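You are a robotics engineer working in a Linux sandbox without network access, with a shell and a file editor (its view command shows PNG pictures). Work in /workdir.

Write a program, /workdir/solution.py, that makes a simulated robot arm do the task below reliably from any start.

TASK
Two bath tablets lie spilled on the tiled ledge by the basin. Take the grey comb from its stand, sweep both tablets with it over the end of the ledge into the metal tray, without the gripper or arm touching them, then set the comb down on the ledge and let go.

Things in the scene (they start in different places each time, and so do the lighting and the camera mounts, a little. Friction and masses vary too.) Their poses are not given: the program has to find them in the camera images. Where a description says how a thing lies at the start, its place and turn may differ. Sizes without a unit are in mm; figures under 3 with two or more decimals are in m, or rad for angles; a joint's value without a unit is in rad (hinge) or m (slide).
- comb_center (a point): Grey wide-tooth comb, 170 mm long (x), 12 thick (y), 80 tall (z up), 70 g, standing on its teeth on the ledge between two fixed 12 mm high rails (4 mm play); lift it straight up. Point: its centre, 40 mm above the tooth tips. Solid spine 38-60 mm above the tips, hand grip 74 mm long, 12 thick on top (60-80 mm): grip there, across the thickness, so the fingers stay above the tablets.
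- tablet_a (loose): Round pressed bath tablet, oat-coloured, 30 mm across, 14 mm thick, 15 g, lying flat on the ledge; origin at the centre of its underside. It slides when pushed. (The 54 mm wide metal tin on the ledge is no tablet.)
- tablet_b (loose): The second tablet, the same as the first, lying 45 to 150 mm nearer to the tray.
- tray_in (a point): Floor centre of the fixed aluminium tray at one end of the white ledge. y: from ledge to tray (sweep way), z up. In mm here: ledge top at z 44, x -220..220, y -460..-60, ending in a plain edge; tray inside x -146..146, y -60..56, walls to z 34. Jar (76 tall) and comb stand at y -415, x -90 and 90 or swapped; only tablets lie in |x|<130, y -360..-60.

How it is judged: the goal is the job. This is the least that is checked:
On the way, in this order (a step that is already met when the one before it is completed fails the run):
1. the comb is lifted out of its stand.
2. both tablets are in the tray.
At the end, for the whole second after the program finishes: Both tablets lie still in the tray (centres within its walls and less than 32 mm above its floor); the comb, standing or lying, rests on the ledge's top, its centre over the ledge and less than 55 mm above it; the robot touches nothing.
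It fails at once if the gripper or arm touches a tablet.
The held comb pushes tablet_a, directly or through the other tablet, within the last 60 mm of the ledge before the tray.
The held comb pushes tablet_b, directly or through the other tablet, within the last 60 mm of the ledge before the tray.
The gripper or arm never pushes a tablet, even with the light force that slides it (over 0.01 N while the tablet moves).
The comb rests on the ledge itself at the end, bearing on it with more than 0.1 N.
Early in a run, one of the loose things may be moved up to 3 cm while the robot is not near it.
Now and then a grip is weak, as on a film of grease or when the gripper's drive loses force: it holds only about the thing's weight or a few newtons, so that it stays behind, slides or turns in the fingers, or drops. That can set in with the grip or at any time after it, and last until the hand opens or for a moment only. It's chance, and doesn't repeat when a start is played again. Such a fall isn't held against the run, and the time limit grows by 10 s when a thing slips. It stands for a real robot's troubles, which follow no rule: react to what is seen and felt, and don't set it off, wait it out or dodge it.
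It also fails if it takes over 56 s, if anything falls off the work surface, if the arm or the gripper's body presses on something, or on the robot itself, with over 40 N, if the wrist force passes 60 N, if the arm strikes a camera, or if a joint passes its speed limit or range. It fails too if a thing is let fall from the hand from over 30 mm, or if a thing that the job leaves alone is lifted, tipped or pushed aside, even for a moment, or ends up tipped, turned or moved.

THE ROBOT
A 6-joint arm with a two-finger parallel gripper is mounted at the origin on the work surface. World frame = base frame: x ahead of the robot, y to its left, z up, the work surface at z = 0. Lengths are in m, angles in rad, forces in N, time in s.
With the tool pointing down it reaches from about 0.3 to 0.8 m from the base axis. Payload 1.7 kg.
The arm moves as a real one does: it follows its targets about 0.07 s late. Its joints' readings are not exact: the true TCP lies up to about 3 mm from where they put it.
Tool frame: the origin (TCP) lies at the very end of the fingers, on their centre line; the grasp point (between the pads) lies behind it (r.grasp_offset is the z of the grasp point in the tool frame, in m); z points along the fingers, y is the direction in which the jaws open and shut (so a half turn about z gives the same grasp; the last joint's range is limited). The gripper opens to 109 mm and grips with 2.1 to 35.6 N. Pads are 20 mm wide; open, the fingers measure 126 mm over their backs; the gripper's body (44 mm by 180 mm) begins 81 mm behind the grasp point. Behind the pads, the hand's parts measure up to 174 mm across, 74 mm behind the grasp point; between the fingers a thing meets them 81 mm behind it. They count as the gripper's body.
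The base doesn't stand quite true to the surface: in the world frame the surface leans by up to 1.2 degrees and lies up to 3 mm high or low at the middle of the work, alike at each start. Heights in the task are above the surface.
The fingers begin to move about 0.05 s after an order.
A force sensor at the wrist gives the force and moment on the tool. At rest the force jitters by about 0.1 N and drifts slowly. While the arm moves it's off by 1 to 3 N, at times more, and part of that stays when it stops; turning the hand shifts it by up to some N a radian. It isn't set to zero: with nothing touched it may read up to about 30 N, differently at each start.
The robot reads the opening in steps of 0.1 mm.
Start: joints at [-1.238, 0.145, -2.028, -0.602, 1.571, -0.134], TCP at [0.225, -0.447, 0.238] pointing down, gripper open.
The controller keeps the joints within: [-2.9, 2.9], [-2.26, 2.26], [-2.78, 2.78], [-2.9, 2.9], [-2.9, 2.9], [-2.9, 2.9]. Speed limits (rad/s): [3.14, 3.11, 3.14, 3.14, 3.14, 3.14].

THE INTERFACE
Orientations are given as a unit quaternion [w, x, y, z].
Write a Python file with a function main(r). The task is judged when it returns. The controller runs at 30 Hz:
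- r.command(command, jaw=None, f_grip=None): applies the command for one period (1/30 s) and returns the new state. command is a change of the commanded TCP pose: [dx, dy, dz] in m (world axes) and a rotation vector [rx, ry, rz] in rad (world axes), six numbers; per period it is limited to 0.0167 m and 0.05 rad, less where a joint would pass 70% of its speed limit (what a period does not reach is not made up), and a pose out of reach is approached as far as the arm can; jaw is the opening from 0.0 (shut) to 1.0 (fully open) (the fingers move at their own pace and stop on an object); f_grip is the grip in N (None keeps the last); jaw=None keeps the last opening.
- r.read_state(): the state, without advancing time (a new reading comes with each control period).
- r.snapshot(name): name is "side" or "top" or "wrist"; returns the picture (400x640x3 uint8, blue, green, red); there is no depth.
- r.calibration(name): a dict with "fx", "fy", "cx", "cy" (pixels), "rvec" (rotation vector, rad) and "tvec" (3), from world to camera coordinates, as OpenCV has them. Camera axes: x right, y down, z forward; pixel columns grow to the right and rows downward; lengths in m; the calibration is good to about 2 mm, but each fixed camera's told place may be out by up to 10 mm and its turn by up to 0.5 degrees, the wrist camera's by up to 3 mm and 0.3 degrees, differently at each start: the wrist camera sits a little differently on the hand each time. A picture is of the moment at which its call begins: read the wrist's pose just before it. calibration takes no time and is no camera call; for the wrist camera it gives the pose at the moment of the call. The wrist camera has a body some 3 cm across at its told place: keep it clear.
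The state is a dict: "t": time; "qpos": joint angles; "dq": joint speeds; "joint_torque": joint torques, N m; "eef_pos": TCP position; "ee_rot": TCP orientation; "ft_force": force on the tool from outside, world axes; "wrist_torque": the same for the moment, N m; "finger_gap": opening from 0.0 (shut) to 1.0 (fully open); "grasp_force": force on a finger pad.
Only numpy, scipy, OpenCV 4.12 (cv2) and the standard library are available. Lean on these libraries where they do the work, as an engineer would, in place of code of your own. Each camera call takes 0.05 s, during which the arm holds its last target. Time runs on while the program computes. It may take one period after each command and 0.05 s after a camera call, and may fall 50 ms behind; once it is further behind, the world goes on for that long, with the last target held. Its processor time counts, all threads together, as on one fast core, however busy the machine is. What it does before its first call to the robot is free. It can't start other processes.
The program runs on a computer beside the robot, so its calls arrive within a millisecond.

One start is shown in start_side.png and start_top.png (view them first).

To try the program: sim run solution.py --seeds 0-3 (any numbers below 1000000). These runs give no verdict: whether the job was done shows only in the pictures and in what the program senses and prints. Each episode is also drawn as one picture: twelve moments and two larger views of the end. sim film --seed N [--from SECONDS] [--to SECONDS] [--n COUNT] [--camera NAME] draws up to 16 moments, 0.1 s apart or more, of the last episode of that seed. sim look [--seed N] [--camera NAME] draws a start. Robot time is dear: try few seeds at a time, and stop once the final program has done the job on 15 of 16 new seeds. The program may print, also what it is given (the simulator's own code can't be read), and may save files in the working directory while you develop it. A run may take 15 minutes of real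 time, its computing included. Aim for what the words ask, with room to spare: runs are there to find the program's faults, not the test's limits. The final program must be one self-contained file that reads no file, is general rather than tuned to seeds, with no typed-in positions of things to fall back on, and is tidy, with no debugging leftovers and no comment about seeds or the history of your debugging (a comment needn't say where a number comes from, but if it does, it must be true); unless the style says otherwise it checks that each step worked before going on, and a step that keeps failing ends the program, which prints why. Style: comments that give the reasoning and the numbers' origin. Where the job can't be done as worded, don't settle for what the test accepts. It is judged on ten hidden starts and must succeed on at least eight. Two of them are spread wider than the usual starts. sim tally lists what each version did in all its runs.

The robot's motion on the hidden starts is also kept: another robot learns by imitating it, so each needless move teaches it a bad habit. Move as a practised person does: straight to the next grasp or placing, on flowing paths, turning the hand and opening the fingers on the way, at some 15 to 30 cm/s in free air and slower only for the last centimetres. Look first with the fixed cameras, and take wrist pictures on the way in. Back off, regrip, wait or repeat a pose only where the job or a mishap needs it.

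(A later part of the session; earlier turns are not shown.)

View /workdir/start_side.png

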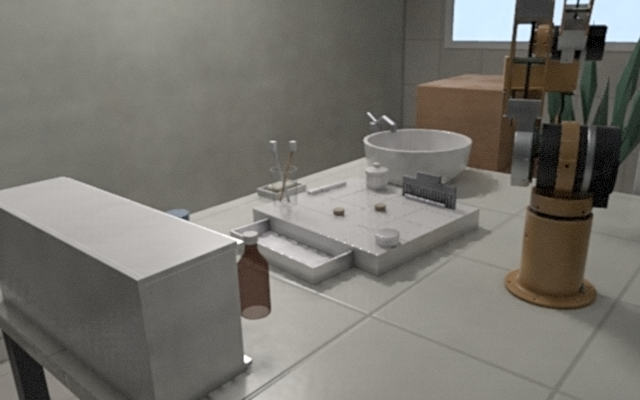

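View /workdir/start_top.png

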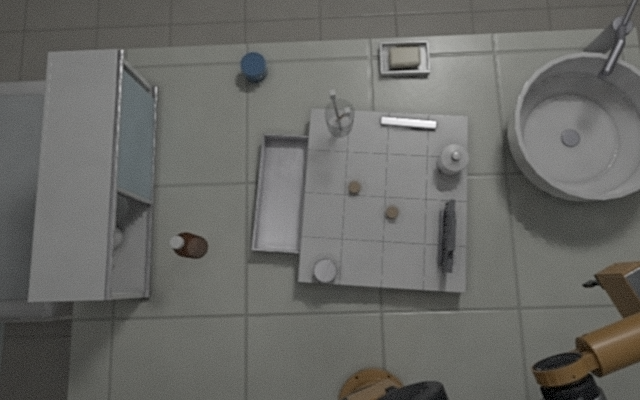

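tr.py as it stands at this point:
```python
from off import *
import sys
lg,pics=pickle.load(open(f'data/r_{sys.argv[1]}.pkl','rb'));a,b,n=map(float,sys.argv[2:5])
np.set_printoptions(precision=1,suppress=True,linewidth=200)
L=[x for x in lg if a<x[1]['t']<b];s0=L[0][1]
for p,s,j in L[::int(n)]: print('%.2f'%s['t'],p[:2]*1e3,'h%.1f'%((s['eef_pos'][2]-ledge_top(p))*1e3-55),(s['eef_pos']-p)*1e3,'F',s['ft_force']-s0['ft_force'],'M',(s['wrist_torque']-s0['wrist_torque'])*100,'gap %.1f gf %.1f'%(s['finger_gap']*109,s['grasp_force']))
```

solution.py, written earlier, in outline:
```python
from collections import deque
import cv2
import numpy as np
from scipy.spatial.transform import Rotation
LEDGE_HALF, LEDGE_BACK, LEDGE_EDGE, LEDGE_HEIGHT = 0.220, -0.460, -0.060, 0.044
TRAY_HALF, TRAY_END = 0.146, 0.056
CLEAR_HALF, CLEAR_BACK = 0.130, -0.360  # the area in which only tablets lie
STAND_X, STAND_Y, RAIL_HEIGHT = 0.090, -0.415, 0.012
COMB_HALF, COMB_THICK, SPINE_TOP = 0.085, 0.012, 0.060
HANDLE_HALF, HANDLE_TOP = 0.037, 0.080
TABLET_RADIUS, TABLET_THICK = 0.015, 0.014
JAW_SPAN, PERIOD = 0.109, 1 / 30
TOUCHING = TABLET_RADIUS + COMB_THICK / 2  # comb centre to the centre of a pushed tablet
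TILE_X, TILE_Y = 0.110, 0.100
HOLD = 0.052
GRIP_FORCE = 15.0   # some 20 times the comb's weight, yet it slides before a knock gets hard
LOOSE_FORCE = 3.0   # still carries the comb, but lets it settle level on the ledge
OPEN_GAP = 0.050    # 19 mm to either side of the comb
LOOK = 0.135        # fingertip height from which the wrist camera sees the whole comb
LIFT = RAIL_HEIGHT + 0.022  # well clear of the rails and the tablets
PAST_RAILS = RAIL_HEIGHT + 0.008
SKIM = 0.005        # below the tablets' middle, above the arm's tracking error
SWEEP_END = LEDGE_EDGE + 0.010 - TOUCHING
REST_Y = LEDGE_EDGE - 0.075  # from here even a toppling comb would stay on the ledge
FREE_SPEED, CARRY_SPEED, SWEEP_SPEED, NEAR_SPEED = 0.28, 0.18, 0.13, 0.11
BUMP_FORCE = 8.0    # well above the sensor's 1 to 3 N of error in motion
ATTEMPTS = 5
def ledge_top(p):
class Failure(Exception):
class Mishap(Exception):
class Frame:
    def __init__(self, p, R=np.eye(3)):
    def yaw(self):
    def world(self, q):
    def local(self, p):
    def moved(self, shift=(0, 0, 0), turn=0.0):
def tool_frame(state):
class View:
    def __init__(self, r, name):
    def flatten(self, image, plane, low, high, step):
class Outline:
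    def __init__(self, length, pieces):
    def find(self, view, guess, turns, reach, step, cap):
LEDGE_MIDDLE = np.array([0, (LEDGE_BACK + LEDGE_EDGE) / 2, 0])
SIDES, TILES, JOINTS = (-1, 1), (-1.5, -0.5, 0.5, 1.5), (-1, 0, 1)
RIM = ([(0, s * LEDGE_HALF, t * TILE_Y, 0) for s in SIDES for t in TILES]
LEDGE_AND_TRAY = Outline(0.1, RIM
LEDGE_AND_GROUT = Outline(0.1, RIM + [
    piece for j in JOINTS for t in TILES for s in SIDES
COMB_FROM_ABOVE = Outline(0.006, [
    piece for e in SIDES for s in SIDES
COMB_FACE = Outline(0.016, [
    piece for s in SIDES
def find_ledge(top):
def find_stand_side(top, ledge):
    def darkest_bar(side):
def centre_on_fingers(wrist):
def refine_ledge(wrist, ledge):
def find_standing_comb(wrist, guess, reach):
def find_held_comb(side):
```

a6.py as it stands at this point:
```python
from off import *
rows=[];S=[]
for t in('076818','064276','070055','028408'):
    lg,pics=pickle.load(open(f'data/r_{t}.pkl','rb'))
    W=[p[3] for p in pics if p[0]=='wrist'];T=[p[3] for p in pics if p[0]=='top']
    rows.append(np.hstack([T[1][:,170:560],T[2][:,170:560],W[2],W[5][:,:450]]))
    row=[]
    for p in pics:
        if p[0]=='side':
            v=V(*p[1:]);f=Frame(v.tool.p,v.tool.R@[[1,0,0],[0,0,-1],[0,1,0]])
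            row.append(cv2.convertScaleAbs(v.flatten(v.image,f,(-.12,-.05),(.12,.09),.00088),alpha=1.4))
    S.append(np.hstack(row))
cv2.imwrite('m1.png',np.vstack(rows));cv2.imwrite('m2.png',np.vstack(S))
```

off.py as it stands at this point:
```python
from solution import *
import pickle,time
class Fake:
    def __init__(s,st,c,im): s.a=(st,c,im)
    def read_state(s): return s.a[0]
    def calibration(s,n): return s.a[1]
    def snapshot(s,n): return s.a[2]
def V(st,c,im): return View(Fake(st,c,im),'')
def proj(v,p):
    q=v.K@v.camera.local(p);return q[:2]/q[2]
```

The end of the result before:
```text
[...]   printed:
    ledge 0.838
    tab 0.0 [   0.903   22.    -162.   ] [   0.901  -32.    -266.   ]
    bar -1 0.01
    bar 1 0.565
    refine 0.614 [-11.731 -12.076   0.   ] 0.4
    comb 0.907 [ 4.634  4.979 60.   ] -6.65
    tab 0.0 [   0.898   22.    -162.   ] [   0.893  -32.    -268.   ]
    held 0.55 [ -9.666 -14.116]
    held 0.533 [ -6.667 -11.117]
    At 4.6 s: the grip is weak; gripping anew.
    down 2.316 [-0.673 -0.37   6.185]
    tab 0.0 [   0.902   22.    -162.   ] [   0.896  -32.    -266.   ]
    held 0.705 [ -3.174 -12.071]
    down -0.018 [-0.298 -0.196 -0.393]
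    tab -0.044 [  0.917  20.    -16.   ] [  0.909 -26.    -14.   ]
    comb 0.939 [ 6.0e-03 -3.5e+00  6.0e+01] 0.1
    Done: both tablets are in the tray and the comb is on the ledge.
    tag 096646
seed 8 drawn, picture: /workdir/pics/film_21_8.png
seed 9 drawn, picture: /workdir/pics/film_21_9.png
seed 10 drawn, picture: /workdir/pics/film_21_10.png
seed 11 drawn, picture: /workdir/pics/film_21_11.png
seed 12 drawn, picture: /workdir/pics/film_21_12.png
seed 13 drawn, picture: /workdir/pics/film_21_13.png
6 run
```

```bash
cd /workdir; sed -i 's/from solution/from work/' off.py; cat > a8.py <<'E'
from off import *
rows=[]
for t in('078317','047837','082355','096646'):
    lg,pics=pickle.load(open(f'data/r_{t}.pkl','rb'))
    W=[p[3] for p in pics if p[0]=='wrist']
    print(cv2.cvtColor(W[0],6)[252:259,235:375:2].mean(0).astype(int).tolist())
    row=[]
    for p in [p for p in pics if p[0]=='side'][:2]:
        v=V(*p[1:]);f=Frame(v.tool.p,v.tool.R@[[1,0,0],[0,0,-1],[0,1,0]])
        row.append(cv2.resize(cv2.convertScaleAbs(v.flatten(v.image,f,(-.14,-.05),(.14,.09),.0007),alpha=1.4),(400,200)))
    rows.append(np.hstack([W[0],W[1],np.vstack(row)]))
cv2.imwrite('m1.png',np.vstack(rows))
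E
python3 a8.py; python3 tr.py 096646 3.3 8 2
```

View /workdir/m1.png

```text
[112, 136, 133, 91, 58, 60, 61, 59, 69, 80, 72, 61, 64, 63, 108, 144, 142, 133, 123, 141, 140, 140, 141, 141, 141, 142, 141, 140, 140, 139, 136, 137, 135, 131, 129, 127, 126, 128, 97, 86, 87, 88, 90, 74, 94, 108, 107, 109, 113, 117, 121, 123, 121, 126, 128, 132, 132, 80, 79, 63, 70, 61, 46, 47, 46, 45, 55, 90, 98, 98]
[135, 81, 18, 4, 8, 5, 33, 54, 49, 56, 55, 63, 132, 149, 143, 128, 145, 144, 145, 145, 145, 144, 143, 142, 142, 140, 138, 137, 136, 135, 132, 132, 131, 130, 112, 92, 90, 88, 88, 73, 95, 113, 123, 121, 124, 125, 126, 129, 130, 130, 131, 133, 134, 134, 105, 76, 56, 61, 36, 27, 27, 26, 26, 64, 97, 97, 96, 96, 96, 96]
3.32 [ 658.5 -242.3] h-2.9 [ 0.  -0.4  0.1] F [0. 0. 0.] M [0. 0. 0.] gap 30.5 gf 0.0
3.38 [ 658.5 -242.3] h-2.9 [ 0.  -0.4  0.1] F [ 0.1  0.  -0.1] M [-0.1  1.1  1.2] gap 20.1 gf 0.0
3.45 [ 658.5 -242.3] h-2.9 [ 0.1 -0.2  0.1] F [ 0.9  1.3 -1. ] M [19.2 -5.8 -0.9] gap 12.0 gf 15.0
3.57 [ 658.5 -242.3] h-2.9 [ 0.1 -0.3 -0.1] F [ 0.2  0.1 -0.7] M [1.7 0.6 1.2] gap 12.0 gf 15.0
3.63 [ 658.5 -242.3] h-2.9 [ 0.1 -0.3 -1.3] F [ 0.3  0.  -0.7] M [0.2 0.7 1.2] gap 12.0 gf 15.0
3.70 [ 658.5 -242.3] h-2.7 [ 0.1 -0.3 -4.3] F [-0.2 -0.1 -1.8] M [0.1 0.4 0.3] gap 12.0 gf 15.0
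3.77 [ 658.5 -242.3] h-0.7 [-0.4 -0.1 -7.7] F [ 0.   0.6 -1. ] M [-0.1 -0.5 -1.2] gap 12.0 gf 15.0
3.83 [ 658.5 -242.3] h3.4 [ -1.8   0.6 -10.6] F [-0.5  0.2 -2.1] M [0.3 2.  1.7] gap 12.0 gf 15.0
3.90 [ 658.5 -242.3] h11.5 [-1.5  0.5 -9.4] F [ 0.1 -0.2 -1.2] M [ 0.2  2.  -0.7] gap 12.0 gf 15.0
3.97 [ 658.5 -242.3] h21.3 [-0.3 -0.1 -5.1] F [-0.  -0.1 -0.4] M [ 1.5  1.  -0.9] gap 12.0 gf 15.0
4.08 [ 658.5 -242.2] h32.3 [ 1.2 -0.9  2.7] F [ 0.1 -0.2 -0. ] M [-1.1  1.7  1.2] gap 12.0 gf 15.0
4.15 [ 658.1 -241.3] h32.5 [ 1.  -1.5  1.9] F [ 0.2  0.1 -1.2] M [2.3 2.3 1.4] gap 12.0 gf 15.0
4.22 [ 656.9 -238.1] h32.6 [ 1.9 -4.6  2.6] F [ 0.4 -0.  -0.7] M [-1.2 -4.   0.7] gap 12.0 gf 15.0
4.28 [ 654.4 -231.5] h31.4 [ 2.3 -9.4  3. ] F [ 0.1 -1.4 -0.9] M [-7.6 -0.4 -0.4] gap 12.0 gf 15.0
4.35 [ 650.7 -221.9] h28.7 [  2.6 -12.9   2.7] F [ 0.1 -0.7 -1. ] M [-8.5 -0.5 -0.1] gap 12.0 gf 15.0
4.42 [ 646.4 -210.8] h25.8 [  2.8 -14.3   2.5] F [ 0.3 -1.5  0. ] M [-4.4 -0.2 -0.7] gap 12.0 gf 15.0
4.48 [ 641.5 -199.7] h23.2 [  3.4 -13.9   2.6] F [ 0.1 -1.  -0.8] M [-1.  -1.3 -2.1] gap 12.0 gf 15.0
4.55 [ 635.5 -189.7] h20.7 [  4.7 -12.3   2.7] F [ 0.4 -0.9 -0.2] M [ 1.1 -1.8  0. ] gap 12.0 gf 15.0
4.62 [ 627.7 -181.2] h18.1 [  6.5 -10.4   2.6] F [ 0.3 -0.5 -0.7] M [ 1.1 -3.1 -0.8] gap 12.0 gf 5.6
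4.68 [ 634.2 -191.6] h16.5 [-5.   5.5 -1.5] F [-1.9  1.7 -3.4] M [14.4 21.1 -0.5] gap 12.0 gf 3.0
4.75 [ 634.2 -191.5] h21.4 [-0.3  1.1  3.5] F [ 0.3 -0.4 -0.2] M [-3.1 -5.6 -0.3] gap 12.0 gf 3.0
4.82 [ 634.2 -191.3] h23.2 [ 2.  -1.2  6. ] F [ 0.6 -0.7  0.1] M [-5.2 -2.9 -3.2] gap 12.0 gf 3.0
4.88 [ 634.2 -191. ] h21.6 [ 1.7 -1.3  6. ] F [ 0.3 -0.2 -0.4] M [-3.5  0.4 -0.3] gap 12.0 gf 3.0
4.95 [ 634.2 -190.9] h19.1 [ 1.2 -1.2  5.6] F [ 0.2 -0.2 -0.6] M [-0.6  0.9  0. ] gap 12.0 gf 3.0
5.02 [ 634.2 -190.9] h16.0 [ 0.8 -1.1  5.1] F [ 0.  -0.3 -0.8] M [ 0.4  1.8 -1. ] gap 12.0 gf 3.0
5.08 [ 634.2 -190.9] h12.9 [ 0.8 -1.1  4.6] F [ 0.3 -0.5 -0.6] M [-2.  -0.1  0.9] gap 12.0 gf 3.0
5.15 [ 634.2 -190.9] h9.5 [ 0.4 -1.   3.8] F [ 0.8  0.  -0.5] M [-2.5  2.  -0. ] gap 12.0 gf 3.0
5.22 [ 634.2 -190.9] h6.4 [ 0.2 -0.8  3.2] F [ 0.3 -0.  -0.9] M [-0.2  1.2  0.2] gap 12.0 gf 3.0
5.28 [ 634.2 -190.9] h3.6 [ 0.1 -0.8  3. ] F [ 0.3  0.3 -0.5] M [-0.7  0.3 -1. ] gap 12.0 gf 3.0
5.35 [ 634.2 -190.9] h2.0 [ 0.8 -1.1  3.6] F [-0.9  0.1  5.4] M [ 8.5 21.4 -1.9] gap 12.0 gf 3.0
5.42 [ 634.2 -190.9] h0.7 [ 1.3 -1.3  3.8] F [-0.   0.7  5.2] M [16.1  4.4 -1.7] gap 12.0 gf 3.0
5.48 [ 634.2 -190.9] h-0.7 [ 1.3 -1.3  3.1] F [0.2 1.  5.2] M [16.2 -3.1 -2.1] gap 12.0 gf 3.0
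5.55 [ 634.2 -190.9] h-1.7 [ 1.1 -1.2  2.3] F [ 0.3 -0.1  0.4] M [0.7 0.1 0.2] gap 12.6 gf 0.0
5.62 [ 634.2 -190.9] h-3.1 [ 0.3 -0.9  0.9] F [-0.   0.1 -0.3] M [-1.3  3.1 -0.9] gap 18.7 gf 0.0
5.68 [ 634.2 -190.9] h-3.6 [-0.1 -0.8  0.4] F [ 0.1 -0.2 -0.3] M [-0.4  2.  -1.5] gap 21.2 gf 0.0
5.75 [ 634.2 -190.9] h-3.6 [-0.1 -0.8  0.4] F [ 0.3 -0.2 -0. ] M [-1.3  0.2  0.5] gap 21.8 gf 0.0
5.82 [ 634.2 -190.9] h-3.6 [-0.1 -0.8  0.4] F [ 0.1  0.  -0. ] M [-1.3  1.9 -0.6] gap 21.9 gf 0.0
5.88 [ 634.2 -190.9] h-3.6 [-0.1 -0.8  0.4] F [ 0.4 -0.   0. ] M [-1.   1.8 -0.3] gap 21.3 gf 0.0
5.95 [ 634.2 -190.9] h-3.6 [-0.1 -0.8  0.4] F [ 0.3 -0.1  0. ] M [-0.9 -0.  -0.7] gap 14.5 gf 0.0
6.12 [ 634.2 -190.9] h-3.6 [-0.1 -0.8  0.4] F [ 0.4 -0.1 -0.1] M [-1.1  0.4 -1.2] gap 12.0 gf 15.0
6.18 [ 634.2 -190.9] h-3.6 [-0.  -0.7 -0. ] F [ 0.5 -0.  -0.2] M [-1.1  0.8 -1.2] gap 12.0 gf 15.0
6.25 [ 633.5 -190.5] h-3.6 [ 0.7 -1.1 -1.3] F [ 0.5 -0.1  0.4] M [-2.  -3.3 -3.4] gap 12.0 gf 15.0
6.32 [ 630.8 -188.8] h-3.6 [ 2.6 -2.5 -3. ] F [ 1.3 -0.3  1.5] M [ -8.3 -17.1   0.6] gap 12.0 gf 15.0
6.38 [ 625.4 -184.9] h-3.5 [ 4.2 -4.5 -4.5] F [ 1.6 -0.9  0.8] M [-10.  -27.1  -2.7] gap 12.0 gf 15.0
6.45 [ 617.6 -179.2] h-2.5 [ 5.8 -6.2 -4.4] F [ 1.1 -0.8 -0.8] M [-5.6 -3.3 -1. ] gap 12.0 gf 15.0
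6.52 [ 608.5 -172.4] h-1.4 [ 6.9 -7.2 -3.4] F [ 1.1 -0.5 -1.2] M [-3.5 -0.6  0.5] gap 12.0 gf 15.0
6.58 [ 599.1 -165.4] h-0.7 [ 7.1 -7.2 -2.7] F [ 0.9 -0.2 -0.9] M [-1.9  0.4  0.2] gap 12.0 gf 15.0
6.65 [ 589.8 -158.4] h-0.4 [ 7.  -7.  -2.4] F [ 0.2 -0.3 -1.3] M [-1.5  0.5  0.3] gap 12.0 gf 15.0
6.72 [ 580.7 -151.3] h-0.2 [ 6.7 -6.9 -2.2] F [-0.3 -1.2 -1.1] M [-1.7  1.4 -0.7] gap 12.0 gf 15.0
6.78 [ 572.9 -144.1] h-0.1 [ 5.4 -7.1 -2.1] F [ 1.  -0.6 -1. ] M [-3.1  2.1  0.2] gap 12.0 gf 15.0
6.85 [ 567.7 -136.4] h0.0 [ 2.9 -7.5 -2. ] F [-0.3 -0.7 -0.8] M [-2.   4.7  0.7] gap 12.0 gf 15.0
6.92 [ 565.4 -128.2] h0.3 [ 0.1 -8.1 -1.7] F [-0.8 -0.2 -1.2] M [-2.9  5.8  1.3] gap 12.0 gf 15.0
6.98 [ 565.1 -119.8] h0.7 [-1.6 -8.6 -1.3] F [-0.2 -1.1 -1.4] M [-3.7  6.5 -1.4] gap 12.0 gf 15.0
7.05 [ 565.5 -111.2] h1.3 [-1.6 -8.6 -0.7] F [ 0.6 -1.7 -0.6] M [-2.8  1.7 -1. ] gap 12.0 gf 15.0
7.12 [ 566.  -102.6] h1.6 [-0.9 -8.3 -0.4] F [-0.1 -0.3 -0.9] M [-1.1  0.4 -2.5] gap 12.0 gf 15.0
7.18 [566.4 -94. ] h1.7 [-0.6 -8.  -0.3] F [ 0.3 -0.1 -0.5] M [-0.7 -0.   0.4] gap 12.0 gf 15.0
7.25 [566.9 -85.4] h1.8 [-0.5 -7.8 -0.2] F [-0.6  0.1 -0.4] M [-2.   1.7  0.6] gap 12.0 gf 15.0
7.32 [567.3 -76.8] h2.1 [-0.4 -7.8  0.1] F [-0.  -0.5 -0.9] M [-1.1  2.6  0.2] gap 12.0 gf 15.0
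7.38 [567.8 -68.2] h2.3 [-0.4 -7.8  0.3] F [ 0.5 -1.  -0.4] M [-1.3  1.   0.8] gap 12.0 gf 15.0
7.45 [568.3 -59.6] h2.6 [-0.3 -7.8  0.6] F [ 0.  -0.5 -0.2] M [-3.9  2.2 -0.8] gap 12.0 gf 15.0
7.52 [568.7 -51. ] h2.7 [-0.3 -7.8  0.7] F [ 0.2 -0.3 -0.2] M [-2.1  2.8 -1.3] gap 12.0 gf 15.0
7.58 [569.2 -42.4] h2.8 [-0.3 -7.8  0.7] F [ 0.  -0.8 -0.7] M [-0.9  0.4 -2. ] gap 12.0 gf 15.0
7.65 [569.6 -33.8] h2.8 [-0.3 -7.9  0.8] F [ 0.4 -0.1 -0.3] M [-2.   1.3 -0.4] gap 12.0 gf 15.0
7.72 [570.1 -25.2] h2.8 [-0.3 -7.9  0.8] F [ 0.3  0.  -0.4] M [-1.2  1.  -0.4] gap 12.0 gf 15.0
7.78 [570.5 -16.6] h2.9 [-0.3 -7.9  0.8] F [ 0.8 -0.1 -0.1] M [-3.7 -1.1 -1. ] gap 12.0 gf 15.0
7.85 [571.  -8.] h2.9 [-0.4 -7.9  0.9] F [ 0.4  0.2 -0.4] M [-2.2  1.  -0.4] gap 12.0 gf 15.0
7.92 [571.4   0.6] h2.9 [-0.7 -7.8  0.9] F [ 1.1 -0.5 -0.5] M [-2.5  0.9 -1.4] gap 12.0 gf 15.0
7.98 [571.9   9.1] h3.0 [-1.1 -7.8  1. ] F [ 0.4 -0.8 -0.6] M [-2.9  0.8  0.5] gap 12.0 gf 15.0
Traceback (most recent call last):
  File "/workdir/a8.py", line 11, in <module>
    rows.append(np.hstack([W[0],W[1],np.vstack(row)]))
                ~~~~~~~~~^^^^^^^^^^^^^^^^^^^^^^^^^^^^
ValueError: all the input array dimensions except for the concatenation axis must match exactly, but along dimension 0, the array at index 0 has size 400 and the array at index 2 has size 200
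```

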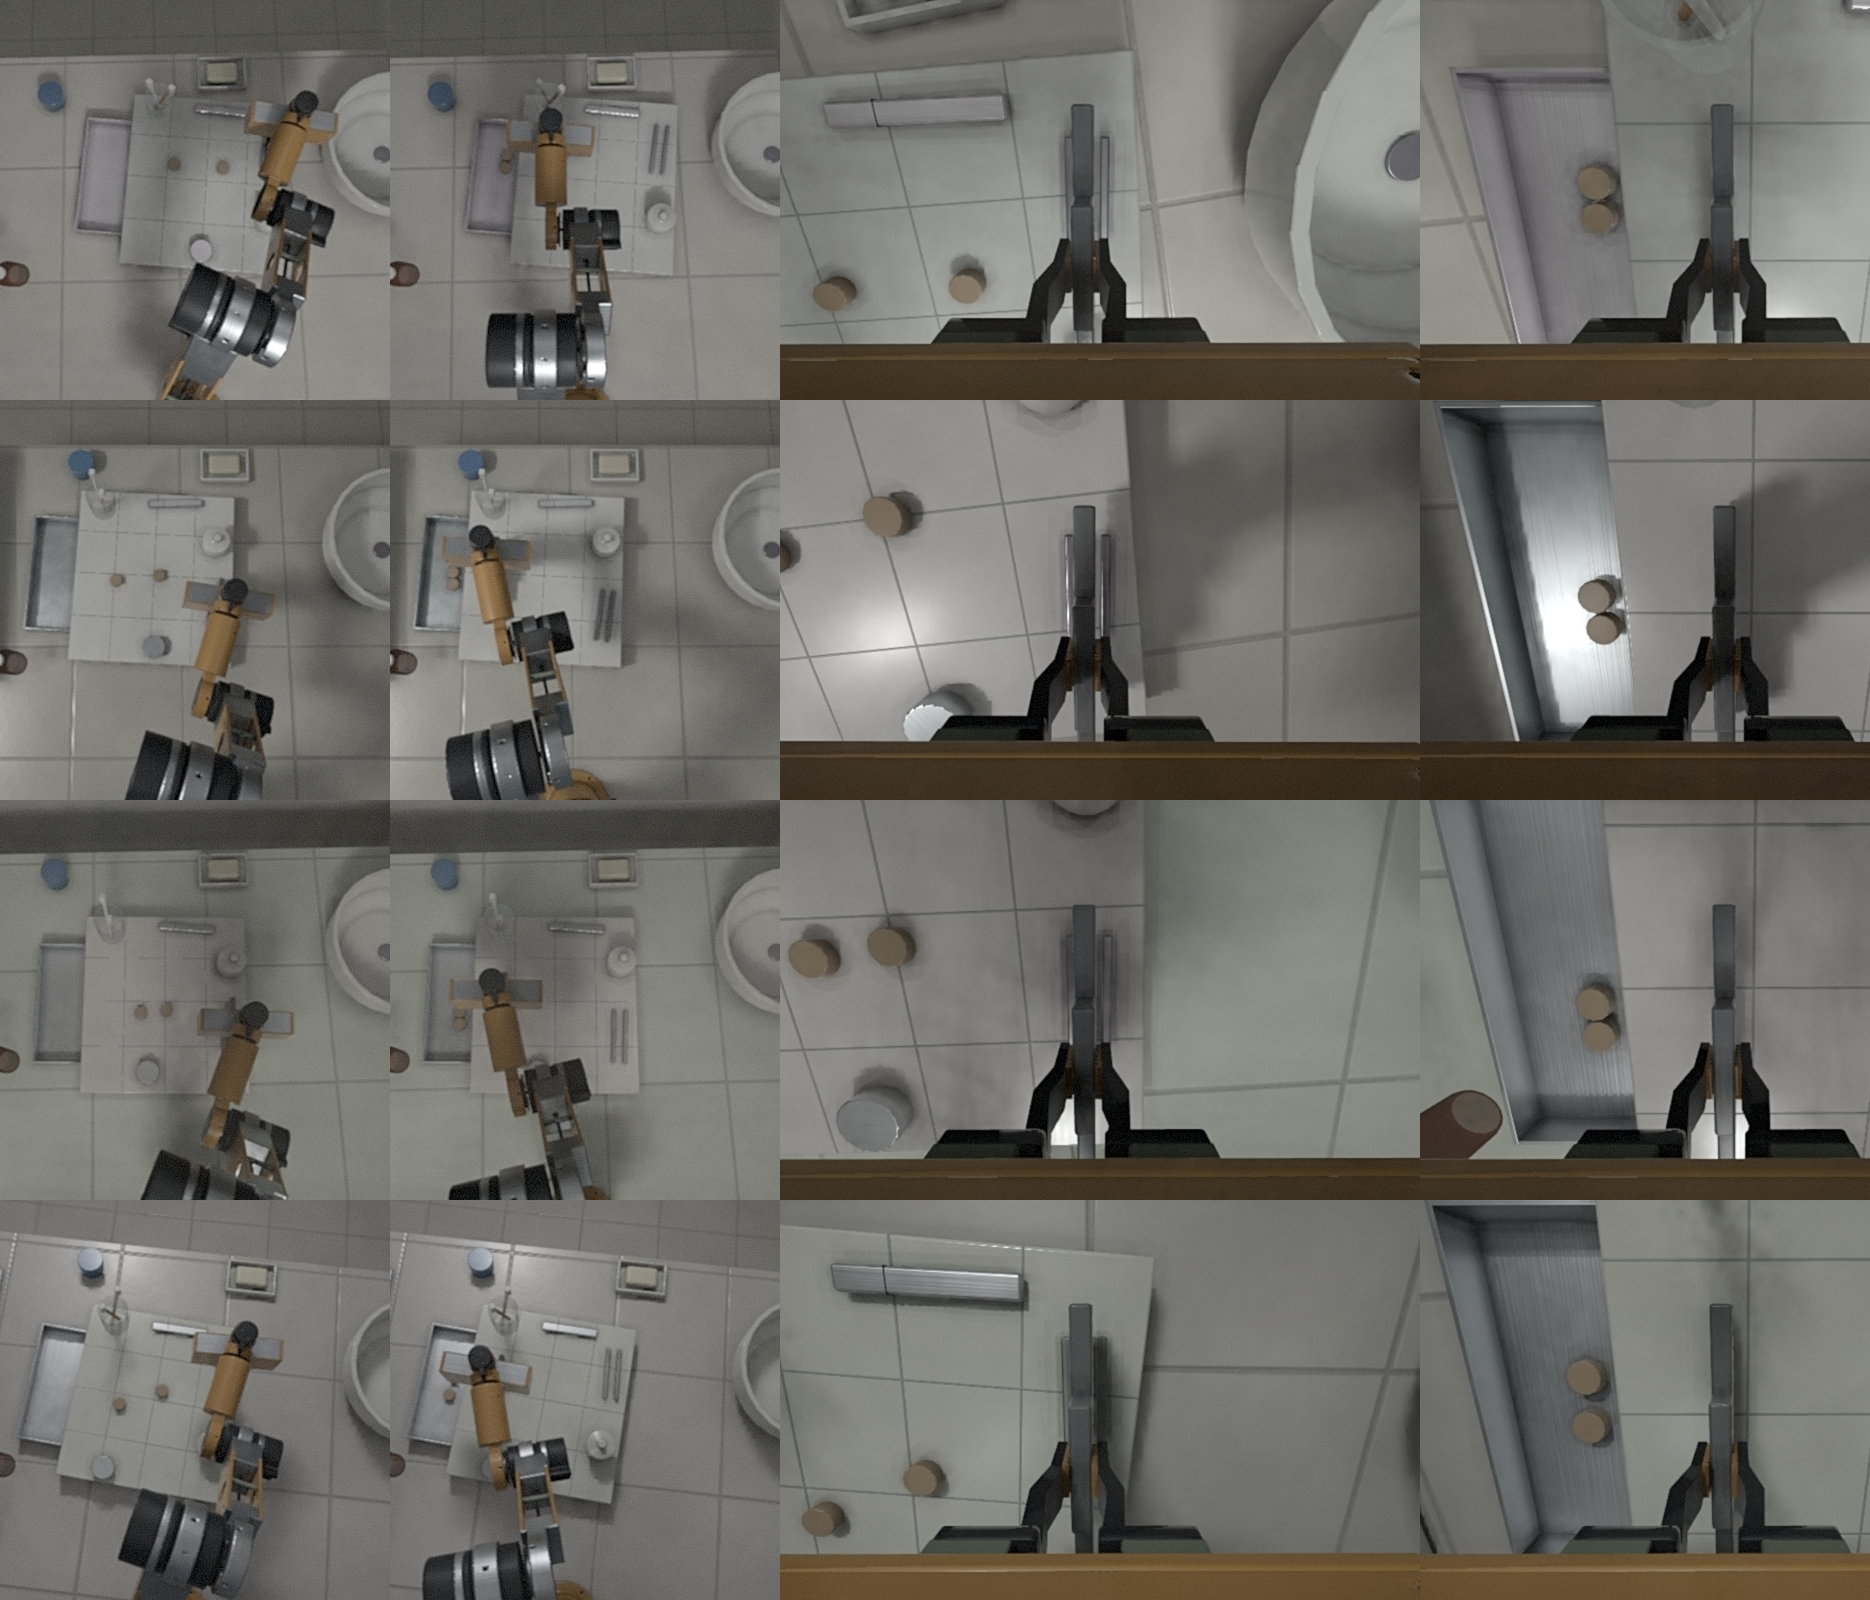

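```bash
cd /workdir; sed -i "s/for p in \[p for p in pics if p\[0\]=='side'\]\[:2\]/for p in ([p for p in pics if p[0]=='side']*2)[:2]/" a8.py; python3 a8.py; sed -i 's/1e3-55/1e3-52/' tr.py
```

View /workdir/m1.png

```text
[112, 136, 133, 91, 58, 60, 61, 59, 69, 80, 72, 61, 64, 63, 108, 144, 142, 133, 123, 141, 140, 140, 141, 141, 141, 142, 141, 140, 140, 139, 136, 137, 135, 131, 129, 127, 126, 128, 97, 86, 87, 88, 90, 74, 94, 108, 107, 109, 113, 117, 121, 123, 121, 126, 128, 132, 132, 80, 79, 63, 70, 61, 46, 47, 46, 45, 55, 90, 98, 98]
[135, 81, 18, 4, 8, 5, 33, 54, 49, 56, 55, 63, 132, 149, 143, 128, 145, 144, 145, 145, 145, 144, 143, 142, 142, 140, 138, 137, 136, 135, 132, 132, 131, 130, 112, 92, 90, 88, 88, 73, 95, 113, 123, 121, 124, 125, 126, 129, 130, 130, 131, 133, 134, 134, 105, 76, 56, 61, 36, 27, 27, 26, 26, 64, 97, 97, 96, 96, 96, 96]
[135, 89, 43, 37, 40, 36, 53, 73, 62, 60, 70, 74, 81, 122, 126, 120, 112, 95, 98, 100, 99, 98, 101, 102, 106, 102, 101, 100, 101, 102, 104, 113, 106, 68, 80, 79, 80, 80, 97, 135, 134, 132, 131, 133, 133, 134, 135, 136, 137, 137, 137, 138, 139, 140, 142, 133, 90, 51, 54, 71, 53, 11, 13, 13, 9, 40, 119, 131, 128, 128]
[143, 143, 142, 107, 60, 49, 51, 49, 57, 69, 68, 60, 63, 74, 84, 146, 145, 143, 132, 122, 142, 141, 139, 137, 137, 135, 135, 135, 133, 128, 128, 124, 124, 98, 81, 81, 79, 79, 70, 90, 97, 95, 96, 97, 100, 101, 102, 103, 104, 107, 108, 112, 113, 116, 119, 119, 119, 92, 76, 64, 64, 55, 39, 37, 38, 36, 41, 71, 92, 92]
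```

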